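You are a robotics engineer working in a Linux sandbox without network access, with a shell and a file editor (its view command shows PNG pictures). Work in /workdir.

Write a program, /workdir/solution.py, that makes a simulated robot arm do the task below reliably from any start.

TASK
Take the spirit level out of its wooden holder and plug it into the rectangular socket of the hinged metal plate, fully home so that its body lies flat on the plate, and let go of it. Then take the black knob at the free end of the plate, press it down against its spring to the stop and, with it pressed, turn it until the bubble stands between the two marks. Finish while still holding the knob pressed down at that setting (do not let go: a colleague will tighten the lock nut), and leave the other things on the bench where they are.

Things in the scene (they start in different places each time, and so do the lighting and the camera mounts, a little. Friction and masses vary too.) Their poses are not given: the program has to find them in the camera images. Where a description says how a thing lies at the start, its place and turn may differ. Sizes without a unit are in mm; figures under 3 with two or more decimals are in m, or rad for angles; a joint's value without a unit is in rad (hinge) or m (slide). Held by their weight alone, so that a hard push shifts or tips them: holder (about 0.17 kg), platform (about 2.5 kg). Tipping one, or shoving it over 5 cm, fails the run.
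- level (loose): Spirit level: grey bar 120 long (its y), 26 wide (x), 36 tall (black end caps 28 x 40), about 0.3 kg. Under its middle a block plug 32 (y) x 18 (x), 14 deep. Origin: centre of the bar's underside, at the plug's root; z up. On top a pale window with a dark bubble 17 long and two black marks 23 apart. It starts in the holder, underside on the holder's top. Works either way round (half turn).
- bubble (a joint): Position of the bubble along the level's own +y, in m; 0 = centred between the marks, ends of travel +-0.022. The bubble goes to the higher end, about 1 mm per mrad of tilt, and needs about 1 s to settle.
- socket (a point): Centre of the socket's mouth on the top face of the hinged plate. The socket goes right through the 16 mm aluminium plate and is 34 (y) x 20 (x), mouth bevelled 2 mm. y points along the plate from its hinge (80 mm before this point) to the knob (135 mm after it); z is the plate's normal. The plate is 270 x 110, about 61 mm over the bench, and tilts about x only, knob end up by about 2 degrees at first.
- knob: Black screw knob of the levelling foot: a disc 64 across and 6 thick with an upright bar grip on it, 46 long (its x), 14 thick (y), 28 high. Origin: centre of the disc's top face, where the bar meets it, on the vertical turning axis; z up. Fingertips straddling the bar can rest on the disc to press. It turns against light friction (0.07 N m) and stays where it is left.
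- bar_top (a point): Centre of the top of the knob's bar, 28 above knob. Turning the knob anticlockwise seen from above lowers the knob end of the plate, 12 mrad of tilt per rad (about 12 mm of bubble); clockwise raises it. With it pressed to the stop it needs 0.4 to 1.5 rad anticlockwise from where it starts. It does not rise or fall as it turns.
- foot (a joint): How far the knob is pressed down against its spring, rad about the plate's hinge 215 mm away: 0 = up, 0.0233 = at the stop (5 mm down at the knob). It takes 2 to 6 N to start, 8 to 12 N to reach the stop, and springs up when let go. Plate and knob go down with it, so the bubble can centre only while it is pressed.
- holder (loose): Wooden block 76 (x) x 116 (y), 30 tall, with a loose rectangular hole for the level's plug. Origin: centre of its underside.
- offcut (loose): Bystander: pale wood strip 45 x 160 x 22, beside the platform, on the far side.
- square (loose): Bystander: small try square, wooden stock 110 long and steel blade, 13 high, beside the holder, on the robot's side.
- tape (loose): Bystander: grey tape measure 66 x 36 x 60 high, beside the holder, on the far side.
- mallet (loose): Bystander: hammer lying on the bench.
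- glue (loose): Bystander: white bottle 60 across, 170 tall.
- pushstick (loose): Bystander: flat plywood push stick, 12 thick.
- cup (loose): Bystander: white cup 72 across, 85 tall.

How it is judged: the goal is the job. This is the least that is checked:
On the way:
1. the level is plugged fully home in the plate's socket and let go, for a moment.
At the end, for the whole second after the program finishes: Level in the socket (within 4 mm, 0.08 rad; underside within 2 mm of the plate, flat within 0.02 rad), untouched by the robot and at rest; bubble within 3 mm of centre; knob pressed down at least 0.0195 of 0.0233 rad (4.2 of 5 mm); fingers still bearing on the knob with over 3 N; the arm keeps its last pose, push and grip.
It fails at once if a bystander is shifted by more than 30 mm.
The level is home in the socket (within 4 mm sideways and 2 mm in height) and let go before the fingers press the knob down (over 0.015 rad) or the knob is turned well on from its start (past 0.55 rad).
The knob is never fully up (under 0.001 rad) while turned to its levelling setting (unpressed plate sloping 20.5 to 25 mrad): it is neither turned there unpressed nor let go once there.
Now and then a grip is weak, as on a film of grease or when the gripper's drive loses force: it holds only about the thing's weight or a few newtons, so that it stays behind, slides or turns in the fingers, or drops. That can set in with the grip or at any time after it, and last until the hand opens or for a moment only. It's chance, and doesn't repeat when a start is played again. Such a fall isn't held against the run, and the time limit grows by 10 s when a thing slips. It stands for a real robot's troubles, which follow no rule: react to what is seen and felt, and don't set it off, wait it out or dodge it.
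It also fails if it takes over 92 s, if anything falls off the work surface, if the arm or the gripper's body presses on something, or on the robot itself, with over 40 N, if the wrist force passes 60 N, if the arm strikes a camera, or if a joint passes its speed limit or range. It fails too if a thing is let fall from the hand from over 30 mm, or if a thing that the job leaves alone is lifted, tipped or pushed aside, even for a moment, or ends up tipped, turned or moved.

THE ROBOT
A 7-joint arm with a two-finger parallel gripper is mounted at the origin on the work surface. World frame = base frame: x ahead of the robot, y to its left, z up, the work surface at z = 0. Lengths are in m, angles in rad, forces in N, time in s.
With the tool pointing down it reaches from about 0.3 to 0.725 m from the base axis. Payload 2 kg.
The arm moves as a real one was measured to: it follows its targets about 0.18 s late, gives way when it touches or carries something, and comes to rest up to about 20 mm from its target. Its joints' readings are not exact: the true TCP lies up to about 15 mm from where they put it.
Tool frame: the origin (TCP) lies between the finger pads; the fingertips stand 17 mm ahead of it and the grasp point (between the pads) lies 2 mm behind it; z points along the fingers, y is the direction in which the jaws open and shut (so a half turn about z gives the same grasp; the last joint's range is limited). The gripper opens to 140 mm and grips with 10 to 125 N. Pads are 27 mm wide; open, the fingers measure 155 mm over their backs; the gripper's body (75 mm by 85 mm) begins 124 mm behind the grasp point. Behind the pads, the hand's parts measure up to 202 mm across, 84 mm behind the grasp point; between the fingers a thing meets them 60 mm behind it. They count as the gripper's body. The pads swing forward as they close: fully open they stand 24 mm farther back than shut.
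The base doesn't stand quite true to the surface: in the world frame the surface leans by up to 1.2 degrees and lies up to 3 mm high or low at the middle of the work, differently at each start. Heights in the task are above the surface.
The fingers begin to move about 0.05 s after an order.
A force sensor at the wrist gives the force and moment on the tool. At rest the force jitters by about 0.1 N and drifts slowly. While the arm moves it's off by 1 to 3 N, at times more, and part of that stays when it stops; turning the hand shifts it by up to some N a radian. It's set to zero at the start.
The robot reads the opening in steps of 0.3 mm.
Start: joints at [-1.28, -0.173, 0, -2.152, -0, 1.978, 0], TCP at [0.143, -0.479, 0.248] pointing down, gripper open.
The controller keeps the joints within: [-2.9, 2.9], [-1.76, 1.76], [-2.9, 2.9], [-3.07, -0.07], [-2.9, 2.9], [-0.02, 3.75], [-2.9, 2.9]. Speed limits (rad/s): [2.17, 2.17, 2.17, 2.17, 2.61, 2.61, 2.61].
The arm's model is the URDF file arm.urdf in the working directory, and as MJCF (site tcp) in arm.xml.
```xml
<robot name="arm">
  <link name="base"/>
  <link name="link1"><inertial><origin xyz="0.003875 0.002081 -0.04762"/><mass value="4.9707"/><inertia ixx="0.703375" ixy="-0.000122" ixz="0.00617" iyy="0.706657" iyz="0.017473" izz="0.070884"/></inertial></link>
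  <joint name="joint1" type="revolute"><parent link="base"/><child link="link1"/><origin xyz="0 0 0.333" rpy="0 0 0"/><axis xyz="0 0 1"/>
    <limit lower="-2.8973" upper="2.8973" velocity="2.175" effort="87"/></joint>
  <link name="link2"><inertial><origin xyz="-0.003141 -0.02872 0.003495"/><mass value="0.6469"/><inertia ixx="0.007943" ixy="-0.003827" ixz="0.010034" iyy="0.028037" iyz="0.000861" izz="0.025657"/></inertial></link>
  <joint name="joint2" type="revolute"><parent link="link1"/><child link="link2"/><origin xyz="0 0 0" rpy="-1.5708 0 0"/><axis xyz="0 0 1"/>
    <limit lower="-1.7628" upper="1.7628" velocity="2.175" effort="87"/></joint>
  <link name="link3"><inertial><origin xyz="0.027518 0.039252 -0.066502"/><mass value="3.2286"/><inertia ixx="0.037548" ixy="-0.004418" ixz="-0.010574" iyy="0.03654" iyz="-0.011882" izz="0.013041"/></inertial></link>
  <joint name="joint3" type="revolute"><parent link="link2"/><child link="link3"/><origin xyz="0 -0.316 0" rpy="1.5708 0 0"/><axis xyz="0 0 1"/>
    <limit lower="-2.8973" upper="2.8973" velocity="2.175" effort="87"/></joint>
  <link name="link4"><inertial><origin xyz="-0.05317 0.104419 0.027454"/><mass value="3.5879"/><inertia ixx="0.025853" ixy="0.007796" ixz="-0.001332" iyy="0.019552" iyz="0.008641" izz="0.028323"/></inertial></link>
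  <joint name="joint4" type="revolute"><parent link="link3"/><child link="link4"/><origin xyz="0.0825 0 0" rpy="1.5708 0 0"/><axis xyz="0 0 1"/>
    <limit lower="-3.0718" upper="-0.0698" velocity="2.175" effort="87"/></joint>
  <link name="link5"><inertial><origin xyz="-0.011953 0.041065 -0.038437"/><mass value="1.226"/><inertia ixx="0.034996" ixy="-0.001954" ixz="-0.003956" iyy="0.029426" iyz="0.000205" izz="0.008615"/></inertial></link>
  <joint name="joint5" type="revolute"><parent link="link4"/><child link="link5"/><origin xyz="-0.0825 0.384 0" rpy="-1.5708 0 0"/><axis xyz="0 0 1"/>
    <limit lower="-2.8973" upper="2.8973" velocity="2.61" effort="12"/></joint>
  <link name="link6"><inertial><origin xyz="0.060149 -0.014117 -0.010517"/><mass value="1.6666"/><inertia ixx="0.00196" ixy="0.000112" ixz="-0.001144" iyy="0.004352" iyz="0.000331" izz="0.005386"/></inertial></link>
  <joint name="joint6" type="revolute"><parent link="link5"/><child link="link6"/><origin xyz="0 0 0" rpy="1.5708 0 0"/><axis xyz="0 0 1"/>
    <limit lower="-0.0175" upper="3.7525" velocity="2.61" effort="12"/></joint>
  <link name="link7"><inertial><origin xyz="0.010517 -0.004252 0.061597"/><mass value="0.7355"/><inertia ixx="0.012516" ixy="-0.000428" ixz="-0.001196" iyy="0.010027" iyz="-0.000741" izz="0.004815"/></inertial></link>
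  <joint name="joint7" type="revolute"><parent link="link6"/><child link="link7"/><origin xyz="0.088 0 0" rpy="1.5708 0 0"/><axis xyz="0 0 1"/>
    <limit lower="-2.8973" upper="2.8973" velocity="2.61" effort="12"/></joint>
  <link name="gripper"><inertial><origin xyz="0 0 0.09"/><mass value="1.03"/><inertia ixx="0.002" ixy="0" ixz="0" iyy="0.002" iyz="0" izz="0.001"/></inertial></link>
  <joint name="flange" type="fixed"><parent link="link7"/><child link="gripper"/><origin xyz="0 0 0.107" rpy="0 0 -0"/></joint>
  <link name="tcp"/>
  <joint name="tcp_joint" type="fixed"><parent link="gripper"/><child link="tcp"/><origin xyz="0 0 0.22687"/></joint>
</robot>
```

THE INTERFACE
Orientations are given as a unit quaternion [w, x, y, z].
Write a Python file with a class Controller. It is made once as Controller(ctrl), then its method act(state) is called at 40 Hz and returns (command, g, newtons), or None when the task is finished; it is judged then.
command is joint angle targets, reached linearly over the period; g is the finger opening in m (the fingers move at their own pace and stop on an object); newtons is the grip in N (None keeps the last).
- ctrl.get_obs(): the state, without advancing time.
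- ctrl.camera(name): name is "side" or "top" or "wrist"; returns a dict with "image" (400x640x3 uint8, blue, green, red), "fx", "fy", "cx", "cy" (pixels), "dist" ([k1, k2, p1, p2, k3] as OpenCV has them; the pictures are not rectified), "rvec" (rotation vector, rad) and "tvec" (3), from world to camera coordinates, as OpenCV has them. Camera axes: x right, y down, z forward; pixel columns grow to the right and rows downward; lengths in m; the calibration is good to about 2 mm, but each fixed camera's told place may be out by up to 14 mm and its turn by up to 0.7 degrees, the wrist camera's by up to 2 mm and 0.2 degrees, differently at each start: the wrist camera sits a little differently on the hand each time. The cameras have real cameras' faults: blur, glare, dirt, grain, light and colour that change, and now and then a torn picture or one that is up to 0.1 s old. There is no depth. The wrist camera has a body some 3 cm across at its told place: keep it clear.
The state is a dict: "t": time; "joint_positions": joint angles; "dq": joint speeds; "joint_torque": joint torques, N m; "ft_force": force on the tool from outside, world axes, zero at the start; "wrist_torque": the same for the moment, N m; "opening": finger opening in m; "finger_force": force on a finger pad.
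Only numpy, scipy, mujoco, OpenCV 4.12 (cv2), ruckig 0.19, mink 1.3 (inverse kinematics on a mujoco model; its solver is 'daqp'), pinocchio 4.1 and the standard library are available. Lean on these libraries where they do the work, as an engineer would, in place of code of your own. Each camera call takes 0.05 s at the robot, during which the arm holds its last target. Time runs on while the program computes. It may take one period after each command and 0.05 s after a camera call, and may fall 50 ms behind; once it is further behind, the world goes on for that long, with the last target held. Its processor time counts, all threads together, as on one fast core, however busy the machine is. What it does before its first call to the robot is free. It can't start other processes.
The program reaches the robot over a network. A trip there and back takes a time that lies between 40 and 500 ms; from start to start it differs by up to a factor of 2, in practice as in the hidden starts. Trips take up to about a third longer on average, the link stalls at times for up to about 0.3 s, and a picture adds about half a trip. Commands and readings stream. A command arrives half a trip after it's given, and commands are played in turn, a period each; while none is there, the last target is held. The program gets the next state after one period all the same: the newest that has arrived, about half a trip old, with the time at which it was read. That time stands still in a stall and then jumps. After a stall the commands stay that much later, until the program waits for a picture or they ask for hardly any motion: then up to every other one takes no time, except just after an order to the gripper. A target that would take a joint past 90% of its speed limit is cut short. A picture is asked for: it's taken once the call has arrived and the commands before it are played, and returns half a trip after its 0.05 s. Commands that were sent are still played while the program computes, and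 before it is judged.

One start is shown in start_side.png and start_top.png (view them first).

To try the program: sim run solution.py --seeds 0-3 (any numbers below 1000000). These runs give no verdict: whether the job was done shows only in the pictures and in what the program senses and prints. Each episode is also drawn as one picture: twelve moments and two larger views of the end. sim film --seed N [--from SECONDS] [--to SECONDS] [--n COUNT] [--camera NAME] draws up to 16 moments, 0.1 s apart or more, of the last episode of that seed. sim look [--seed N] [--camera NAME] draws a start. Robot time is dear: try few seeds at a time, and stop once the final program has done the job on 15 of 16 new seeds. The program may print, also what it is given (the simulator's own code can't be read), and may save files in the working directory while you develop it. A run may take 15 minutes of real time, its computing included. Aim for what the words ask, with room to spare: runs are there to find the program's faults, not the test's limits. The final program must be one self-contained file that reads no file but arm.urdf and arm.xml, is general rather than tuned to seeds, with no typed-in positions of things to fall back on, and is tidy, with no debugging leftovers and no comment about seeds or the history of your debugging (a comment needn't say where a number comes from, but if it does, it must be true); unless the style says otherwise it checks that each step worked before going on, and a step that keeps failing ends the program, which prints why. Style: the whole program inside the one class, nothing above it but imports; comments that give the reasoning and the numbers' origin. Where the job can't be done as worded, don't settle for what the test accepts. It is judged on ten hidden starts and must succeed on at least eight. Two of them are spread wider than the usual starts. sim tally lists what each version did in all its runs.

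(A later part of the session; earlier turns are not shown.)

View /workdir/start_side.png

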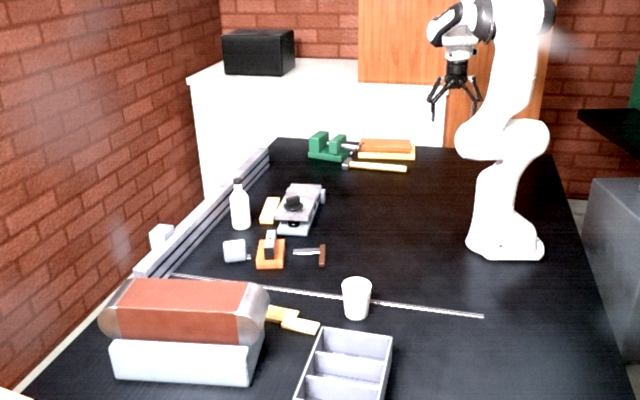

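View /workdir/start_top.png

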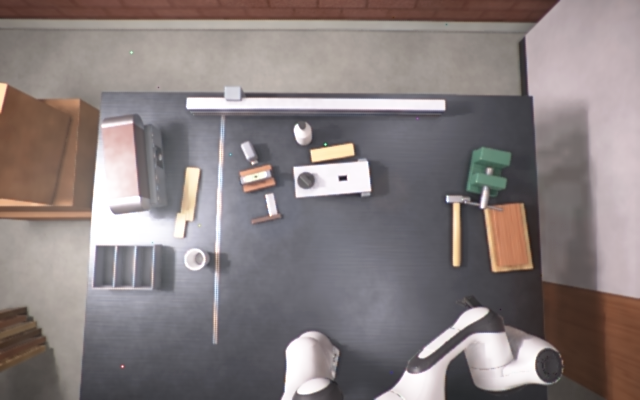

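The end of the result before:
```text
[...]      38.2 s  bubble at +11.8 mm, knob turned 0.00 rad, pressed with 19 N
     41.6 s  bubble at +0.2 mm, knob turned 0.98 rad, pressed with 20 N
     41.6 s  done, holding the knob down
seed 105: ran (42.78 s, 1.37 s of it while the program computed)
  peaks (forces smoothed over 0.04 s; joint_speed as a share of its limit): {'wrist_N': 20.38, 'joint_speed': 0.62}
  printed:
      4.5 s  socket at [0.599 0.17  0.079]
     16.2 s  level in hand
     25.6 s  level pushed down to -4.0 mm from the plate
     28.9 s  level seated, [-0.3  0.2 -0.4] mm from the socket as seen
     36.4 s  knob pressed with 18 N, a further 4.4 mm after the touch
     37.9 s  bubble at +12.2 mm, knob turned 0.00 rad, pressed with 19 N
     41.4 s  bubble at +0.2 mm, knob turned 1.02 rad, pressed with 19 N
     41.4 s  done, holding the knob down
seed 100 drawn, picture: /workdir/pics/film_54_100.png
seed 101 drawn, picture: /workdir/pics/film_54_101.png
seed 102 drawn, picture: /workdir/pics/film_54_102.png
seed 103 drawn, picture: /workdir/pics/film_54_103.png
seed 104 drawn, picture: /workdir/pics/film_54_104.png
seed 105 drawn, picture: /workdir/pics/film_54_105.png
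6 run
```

```bash
cd /workdir && cat > dev/ends.py <<'E'
import cv2,sys,glob,numpy as np,os
I=[]
for s in sys.argv[1:]:
    im=cv2.imread(max(glob.glob(f'pics/film_*_{s}.png'),key=os.path.getmtime))[675:]
    im=cv2.resize(im,None,fx=.8,fy=.8,interpolation=cv2.INTER_AREA); cv2.putText(im,s,(5,50),0,.8,(0,255,0),2); I.append(im)
if len(I)%2: I.append(I[0]*0)
cv2.imwrite('e.png',np.vstack([np.hstack(I[i:i+2]) for i in range(0,len(I),2)]))
E
python3 dev/ends.py 100 101 102 103 104 105
```

View /workdir/e.png

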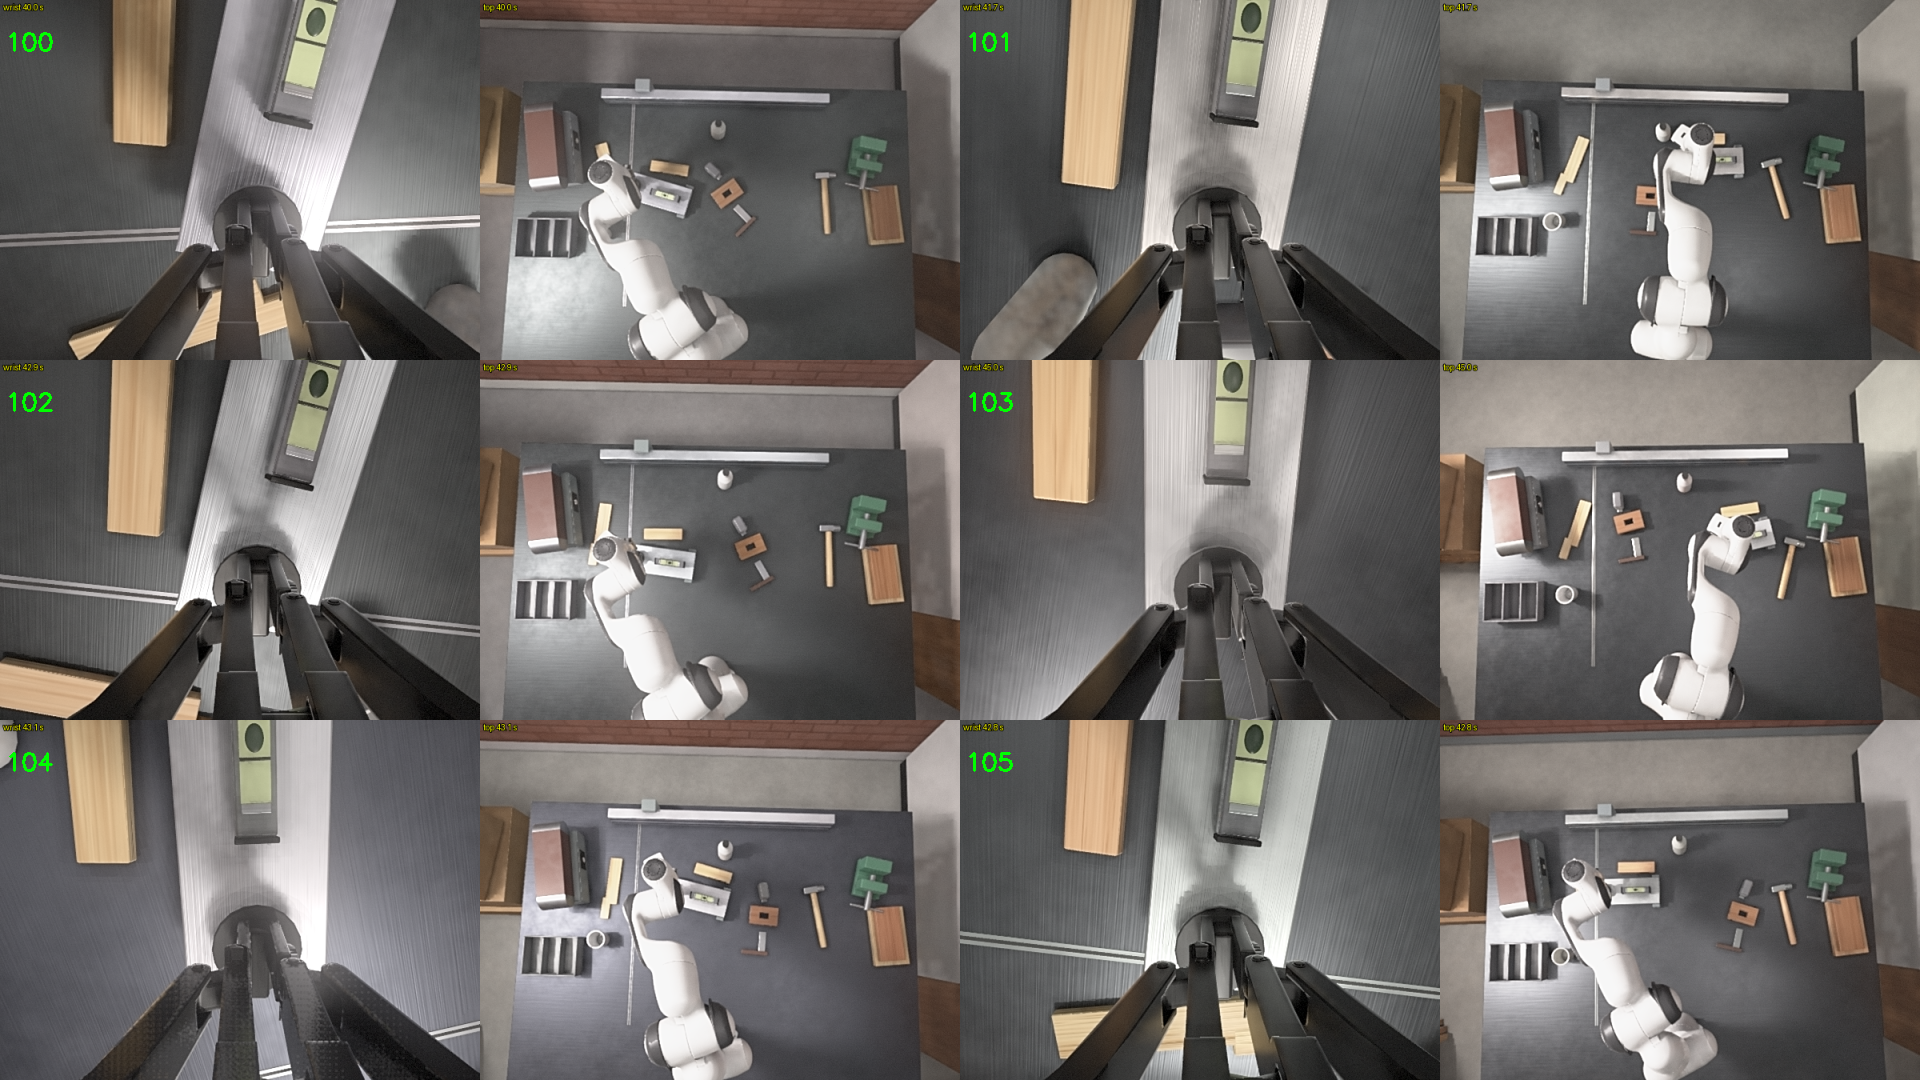

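```bash
cd /workdir && sim run solution.py --seeds 106-110 && python3 dev/ends.py 106 107 108 109 110
```

View /workdir/e.png

```text
seed 106: ran (43.12 s, 1.42 s of it while the program computed)
  peaks (forces smoothed over 0.04 s; joint_speed as a share of its limit): {'wrist_N': 20.44, 'joint_speed': 0.57}
  printed:
      4.5 s  socket at [ 0.571 -0.242  0.071]
     16.0 s  level in hand
     25.7 s  level pushed down to +1.2 mm from the plate
     29.0 s  level seated, [-0.3  0.4  0.1] mm from the socket as seen
     36.6 s  knob pressed with 18 N, a further 4.7 mm after the touch
     38.1 s  bubble at +12.0 mm, knob turned 0.00 rad, pressed with 19 N
     41.6 s  bubble at -0.2 mm, knob turned 1.00 rad, pressed with 20 N
     41.6 s  done, holding the knob down
seed 107: ran (40.34 s, 1.36 s of it while the program computed)
  peaks (forces smoothed over 0.04 s; joint_speed as a share of its limit): {'wrist_N': 20.75, 'joint_speed': 0.64}
  printed:
      4.6 s  socket at [0.499 0.129 0.072]
     14.9 s  level in hand
     22.8 s  level pushed down to -1.1 mm from the plate
     26.2 s  level seated, [-1.1  0.2  0.4] mm from the socket as seen
     33.8 s  knob pressed with 18 N, a further 4.8 mm after the touch
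     35.3 s  bubble at +13.2 mm, knob turned 0.00 rad, pressed with 19 N
     38.9 s  bubble at -0.4 mm, knob turned 1.10 rad, pressed with 21 N
     38.9 s  done, holding the knob down
seed 108: ran (39.85 s, 1.45 s of it while the program computed)
  peaks (forces smoothed over 0.04 s; joint_speed as a share of its limit): {'wrist_N': 19.97, 'joint_speed': 0.59}
  printed:
      4.4 s  socket at [0.474 0.11  0.075]
     14.3 s  level in hand
     21.5 s  felt for the socket, sank 7 mm
     23.0 s  level pushed down to -1.0 mm from the plate
     26.3 s  level seated, [-1.7 -0.2  0. ] mm from the socket as seen
     33.6 s  knob pressed with 18 N, a further 4.6 mm after the touch
     35.0 s  bubble at +11.0 mm, knob turned 0.00 rad, pressed with 19 N
     38.4 s  bubble at -0.0 mm, knob turned 0.92 rad, pressed with 19 N
     38.4 s  done, holding the knob down
seed 109: ran (41.1 s, 1.42 s of it while the program computed)
  peaks (forces smoothed over 0.04 s; joint_speed as a share of its limit): {'wrist_N': 21.07, 'joint_speed': 0.59}
  printed:
      4.4 s  socket at [ 0.434 -0.189  0.078]
     14.6 s  level in hand
     23.4 s  level pushed down to +0.4 mm from the plate
     26.8 s  level seated, [-1.3  1.   0.9] mm from the socket as seen
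     34.2 s  knob pressed with 18 N, a further 4.2 mm after the touch
     35.7 s  bubble at +15.4 mm, knob turned 0.00 rad, pressed with 19 N
     39.6 s  bubble at +0.1 mm, knob turned 1.28 rad, pressed with 21 N
     39.6 s  done, holding the knob down
seed 110: ran (42.24 s, 1.43 s of it while the program computed)
  peaks (forces smoothed over 0.04 s; joint_speed as a share of its limit): {'wrist_N': 19.55, 'joint_speed': 0.56}
  printed:
      4.5 s  socket at [ 0.567 -0.281  0.078]
     15.1 s  level in hand
     24.5 s  level pushed down to -3.4 mm from the plate
     27.9 s  level seated, [-0.9  0.3  0.1] mm from the socket as seen
     35.9 s  knob pressed with 17 N, a further 4.9 mm after the touch
     37.3 s  bubble at +12.0 mm, knob turned 0.00 rad, pressed with 18 N
     40.8 s  bubble at -0.4 mm, knob turned 1.00 rad, pressed with 20 N
     40.8 s  done, holding the knob down
seed 106 drawn, picture: /workdir/pics/film_59_106.png
seed 107 drawn, picture: /workdir/pics/film_59_107.png
seed 108 drawn, picture: /workdir/pics/film_59_108.png
seed 109 drawn, picture: /workdir/pics/film_59_109.png
seed 110 drawn, picture: /workdir/pics/film_59_110.png
5 run
```

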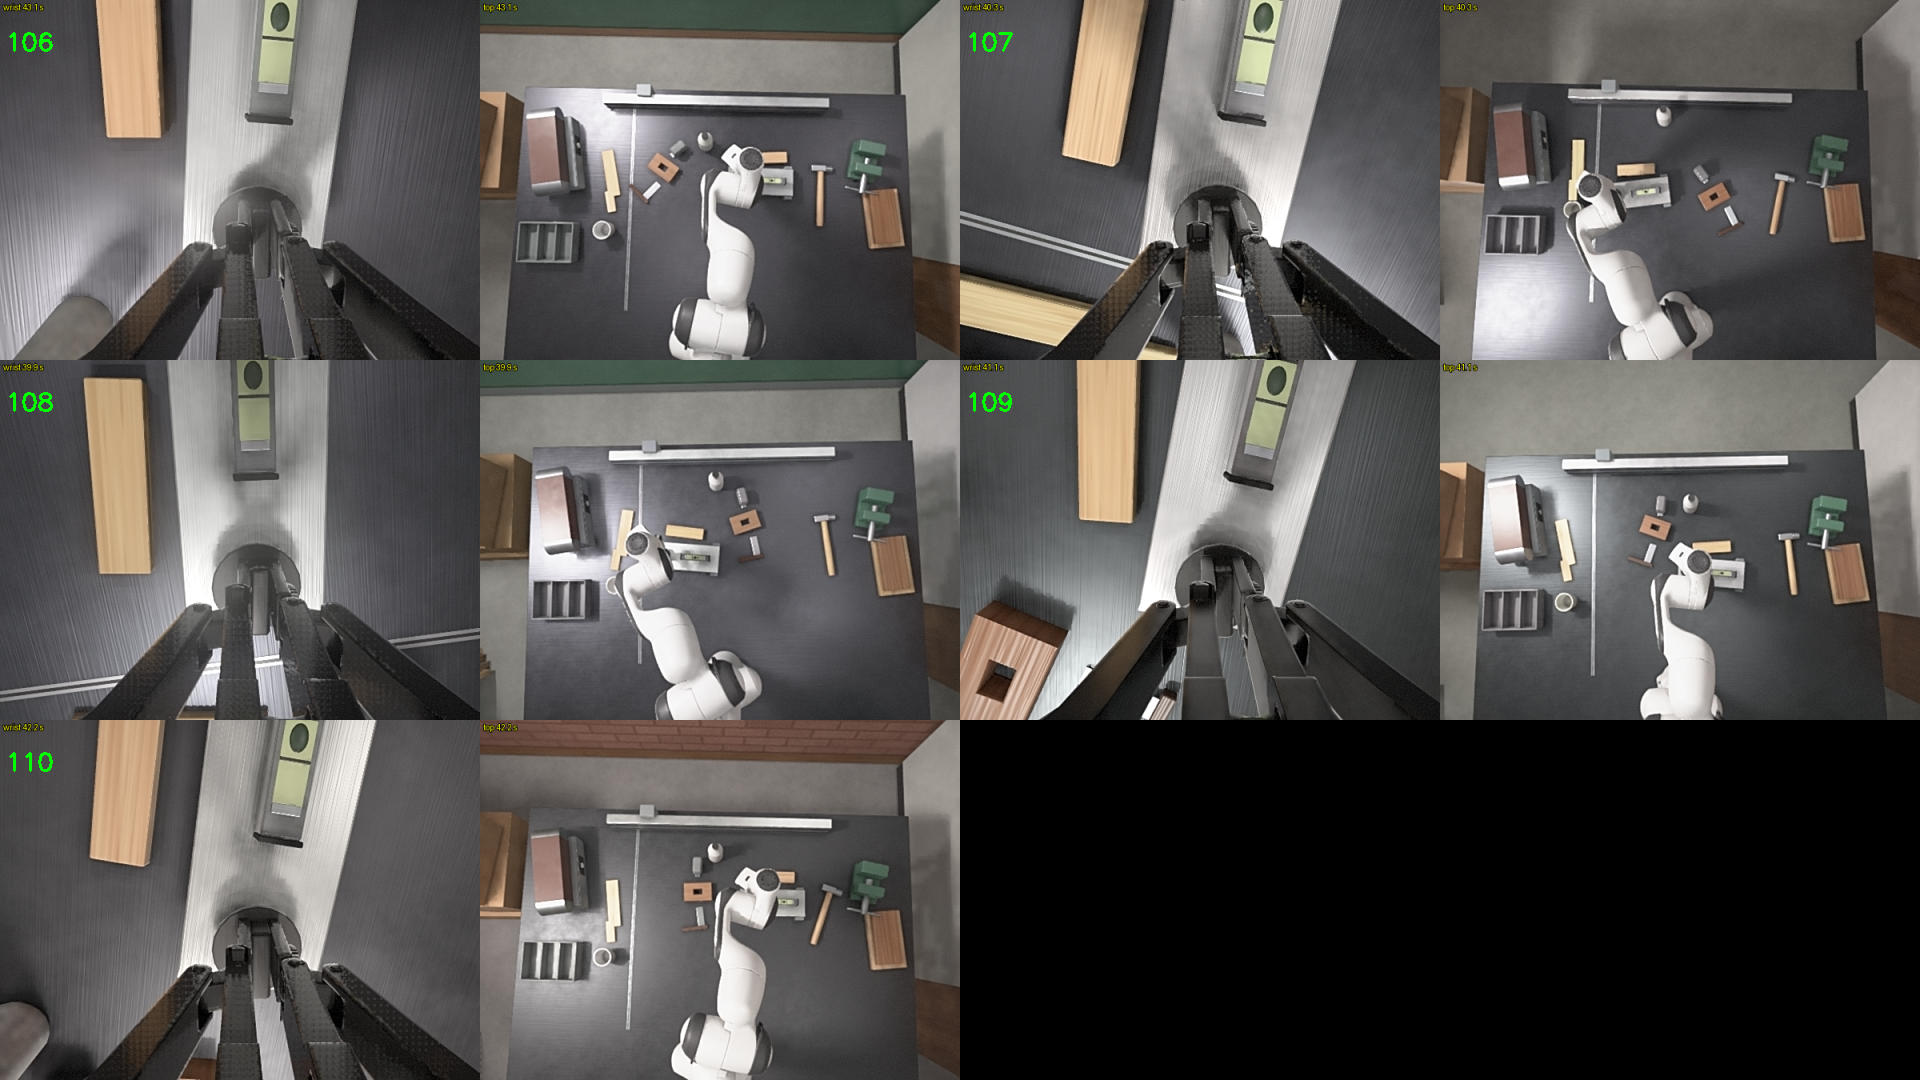

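```bash
cd /workdir && sim run solution.py --seeds 111-115 && python3 dev/ends.py 111 112 113 114 115; sim tally | tail -4; md5sum solution.py
```

View /workdir/e.png

```text
seed 111: ran (43.0 s, 1.42 s of it while the program computed)
  peaks (forces smoothed over 0.04 s; joint_speed as a share of its limit): {'wrist_N': 20.11, 'joint_speed': 0.56}
  printed:
      4.6 s  socket at [0.573 0.204 0.077]
     16.1 s  level in hand
     25.0 s  felt for the socket, sank 7 mm
     26.5 s  level pushed down to -3.9 mm from the plate
     29.8 s  level seated, [-1.1  1.1 -0.5] mm from the socket as seen
     37.2 s  knob pressed with 18 N, a further 5.0 mm after the touch
     38.7 s  bubble at +7.2 mm, knob turned 0.00 rad, pressed with 19 N
     41.6 s  bubble at -0.4 mm, knob turned 0.60 rad, pressed with 20 N
     41.6 s  done, holding the knob down
seed 112: ran (40.02 s, 1.43 s of it while the program computed)
  peaks (forces smoothed over 0.04 s; joint_speed as a share of its limit): {'wrist_N': 19.67, 'joint_speed': 0.57}
  printed:
      4.3 s  socket at [0.463 0.171 0.068]
     14.8 s  level in hand
     23.2 s  level pushed down to -2.0 mm from the plate
     26.5 s  level seated, [ 0.  -0.5 -1.1] mm from the socket as seen
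     34.1 s  knob pressed with 18 N, a further 4.2 mm after the touch
     35.6 s  bubble at +7.8 mm, knob turned 0.00 rad, pressed with 19 N
     38.6 s  bubble at +0.2 mm, knob turned 0.65 rad, pressed with 19 N
     38.6 s  done, holding the knob down
seed 113: ran (44.95 s, 1.43 s of it while the program computed)
  peaks (forces smoothed over 0.04 s; joint_speed as a share of its limit): {'wrist_N': 20.05, 'joint_speed': 0.63}
  printed:
      4.6 s  socket at [0.548 0.09  0.079]
     15.1 s  level in hand
     26.4 s  felt for the socket, sank 7 mm
     27.9 s  level pushed down to -4.2 mm from the plate
     31.3 s  level seated, [-0.5 -0.8 -1.4] mm from the socket as seen
     38.7 s  knob pressed with 18 N, a further 4.4 mm after the touch
     40.2 s  bubble at +10.0 mm, knob turned 0.00 rad, pressed with 19 N
     43.5 s  bubble at -0.2 mm, knob turned 0.83 rad, pressed with 20 N
     43.5 s  done, holding the knob down
seed 114: ran (41.28 s, 1.44 s of it while the program computed)
  peaks (forces smoothed over 0.04 s; joint_speed as a share of its limit): {'wrist_N': 20.4, 'joint_speed': 0.55}
  printed:
      4.7 s  socket at [ 0.614 -0.218  0.073]
     15.1 s  level in hand
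     24.2 s  level pushed down to +3.5 mm from the plate
     27.5 s  level seated, [-0.3  1.4  0.7] mm from the socket as seen
     34.9 s  knob pressed with 17 N, a further 4.9 mm after the touch
     36.4 s  bubble at +11.3 mm, knob turned 0.00 rad, pressed with 19 N
     39.8 s  bubble at -0.4 mm, knob turned 0.94 rad, pressed with 20 N
     39.8 s  done, holding the knob down
seed 115: ran (40.38 s, 1.41 s of it while the program computed)
  peaks (forces smoothed over 0.04 s; joint_speed as a share of its limit): {'wrist_N': 20.04, 'joint_speed': 0.56}
  printed:
      4.7 s  socket at [ 0.557 -0.196  0.073]
     14.9 s  level in hand
     24.1 s  level pushed down to +0.1 mm from the plate
     27.4 s  level seated, [-0.7  1.8  1.2] mm from the socket as seen
     34.5 s  knob pressed with 17 N, a further 5.0 mm after the touch
     35.9 s  bubble at +8.2 mm, knob turned 0.00 rad, pressed with 19 N
     39.0 s  bubble at -0.4 mm, knob turned 0.68 rad, pressed with 20 N
     39.0 s  done, holding the knob down
seed 111 drawn, picture: /workdir/pics/film_64_111.png
seed 112 drawn, picture: /workdir/pics/film_64_112.png
seed 113 drawn, picture: /workdir/pics/film_64_113.png
seed 114 drawn, picture: /workdir/pics/film_64_114.png
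seed 115 drawn, picture: /workdir/pics/film_64_115.png
5 run
version 11, dev/logged.py: 6 runs, on seeds 9,36,40,44-46; peak wrist force 24 N, highest fall 4 mm, largest shift of a thing to be left alone 1 mm
version 12, dev/l2.py: 3 runs, on seeds 32,35,37; peak wrist force 21 N, highest fall 94 mm, largest shift of a thing to be left alone 4 mm
version 13, dev/l2.py: 3 runs, on seeds 31-32,34; peak wrist force 21 N, highest fall 102 mm, largest shift of a thing to be left alone 0 mm
version 14, solution.py as it stands: 16 runs, on seeds 100-115; peak wrist force 21 N, highest fall 0 mm, largest shift of a thing to be left alone 1 mm
b277a53a53d274fa9c7f64091fba2d79  solution.py
```

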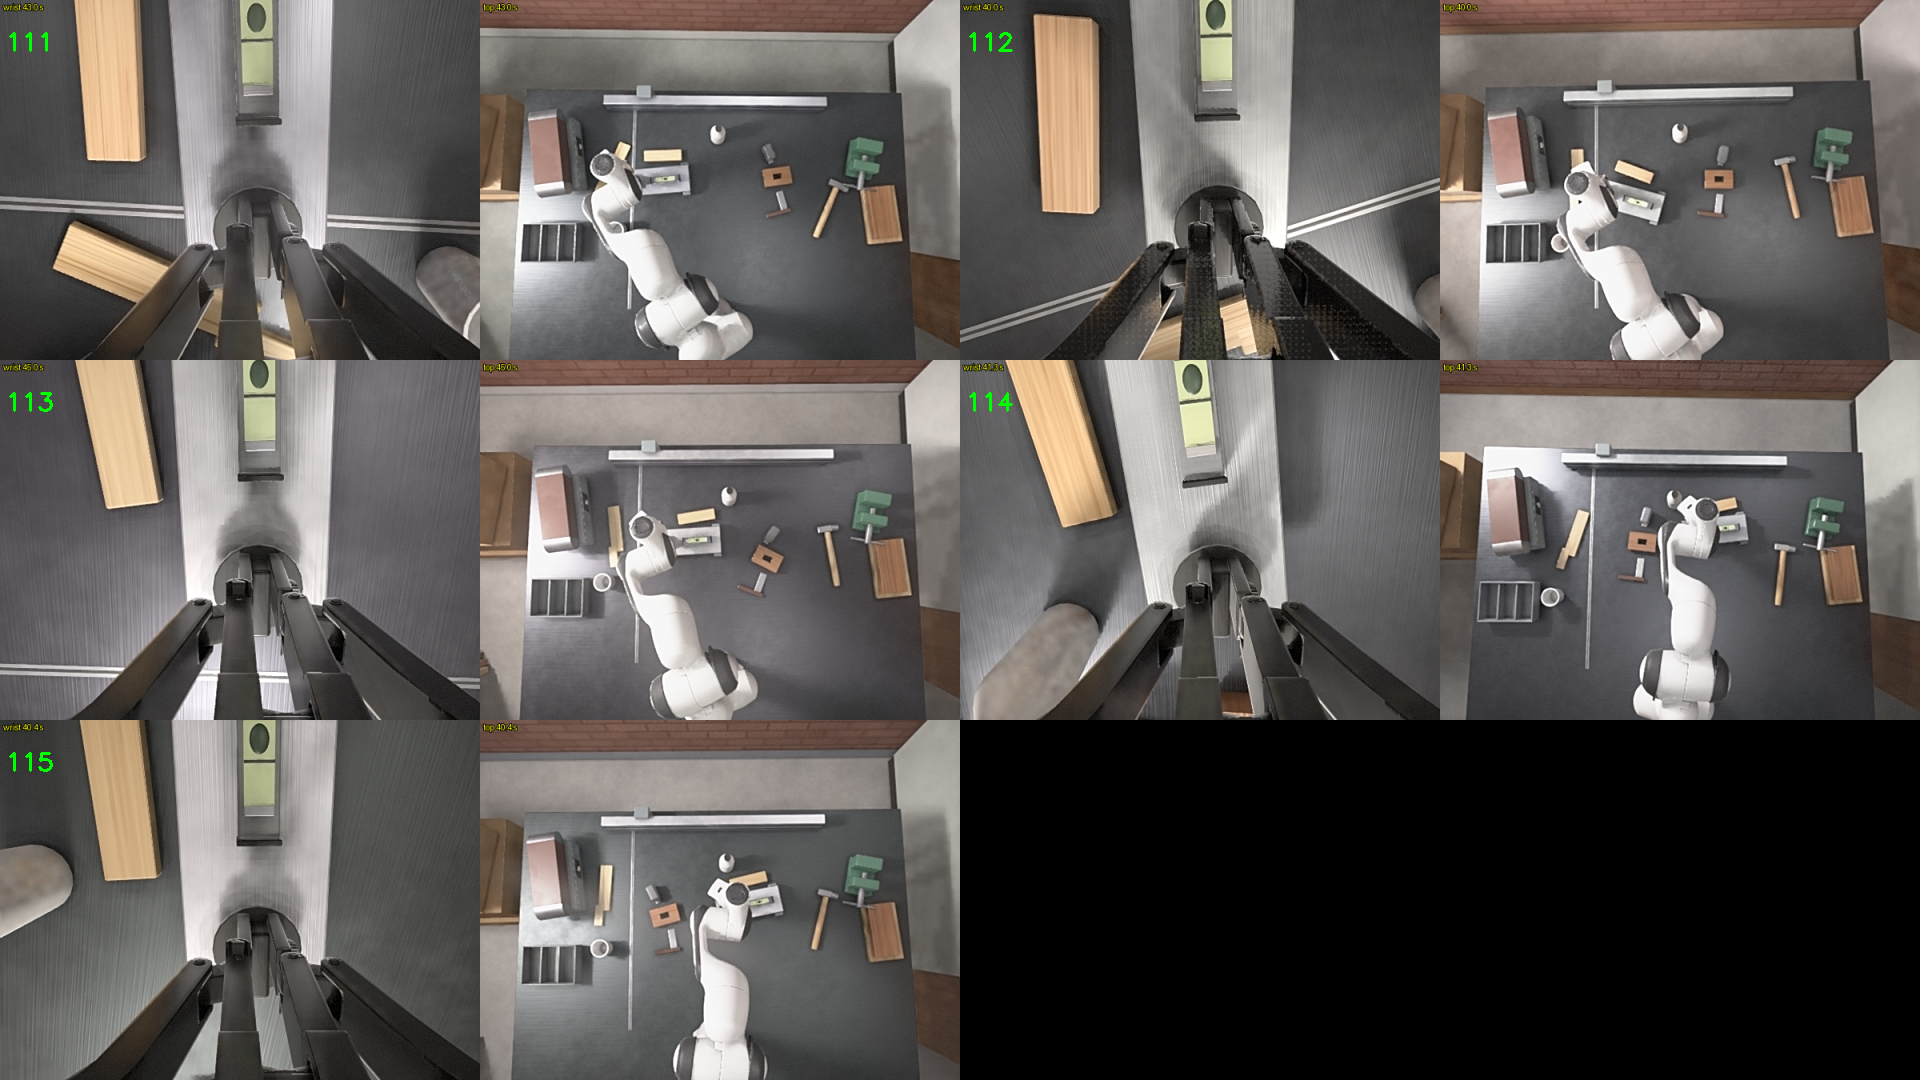

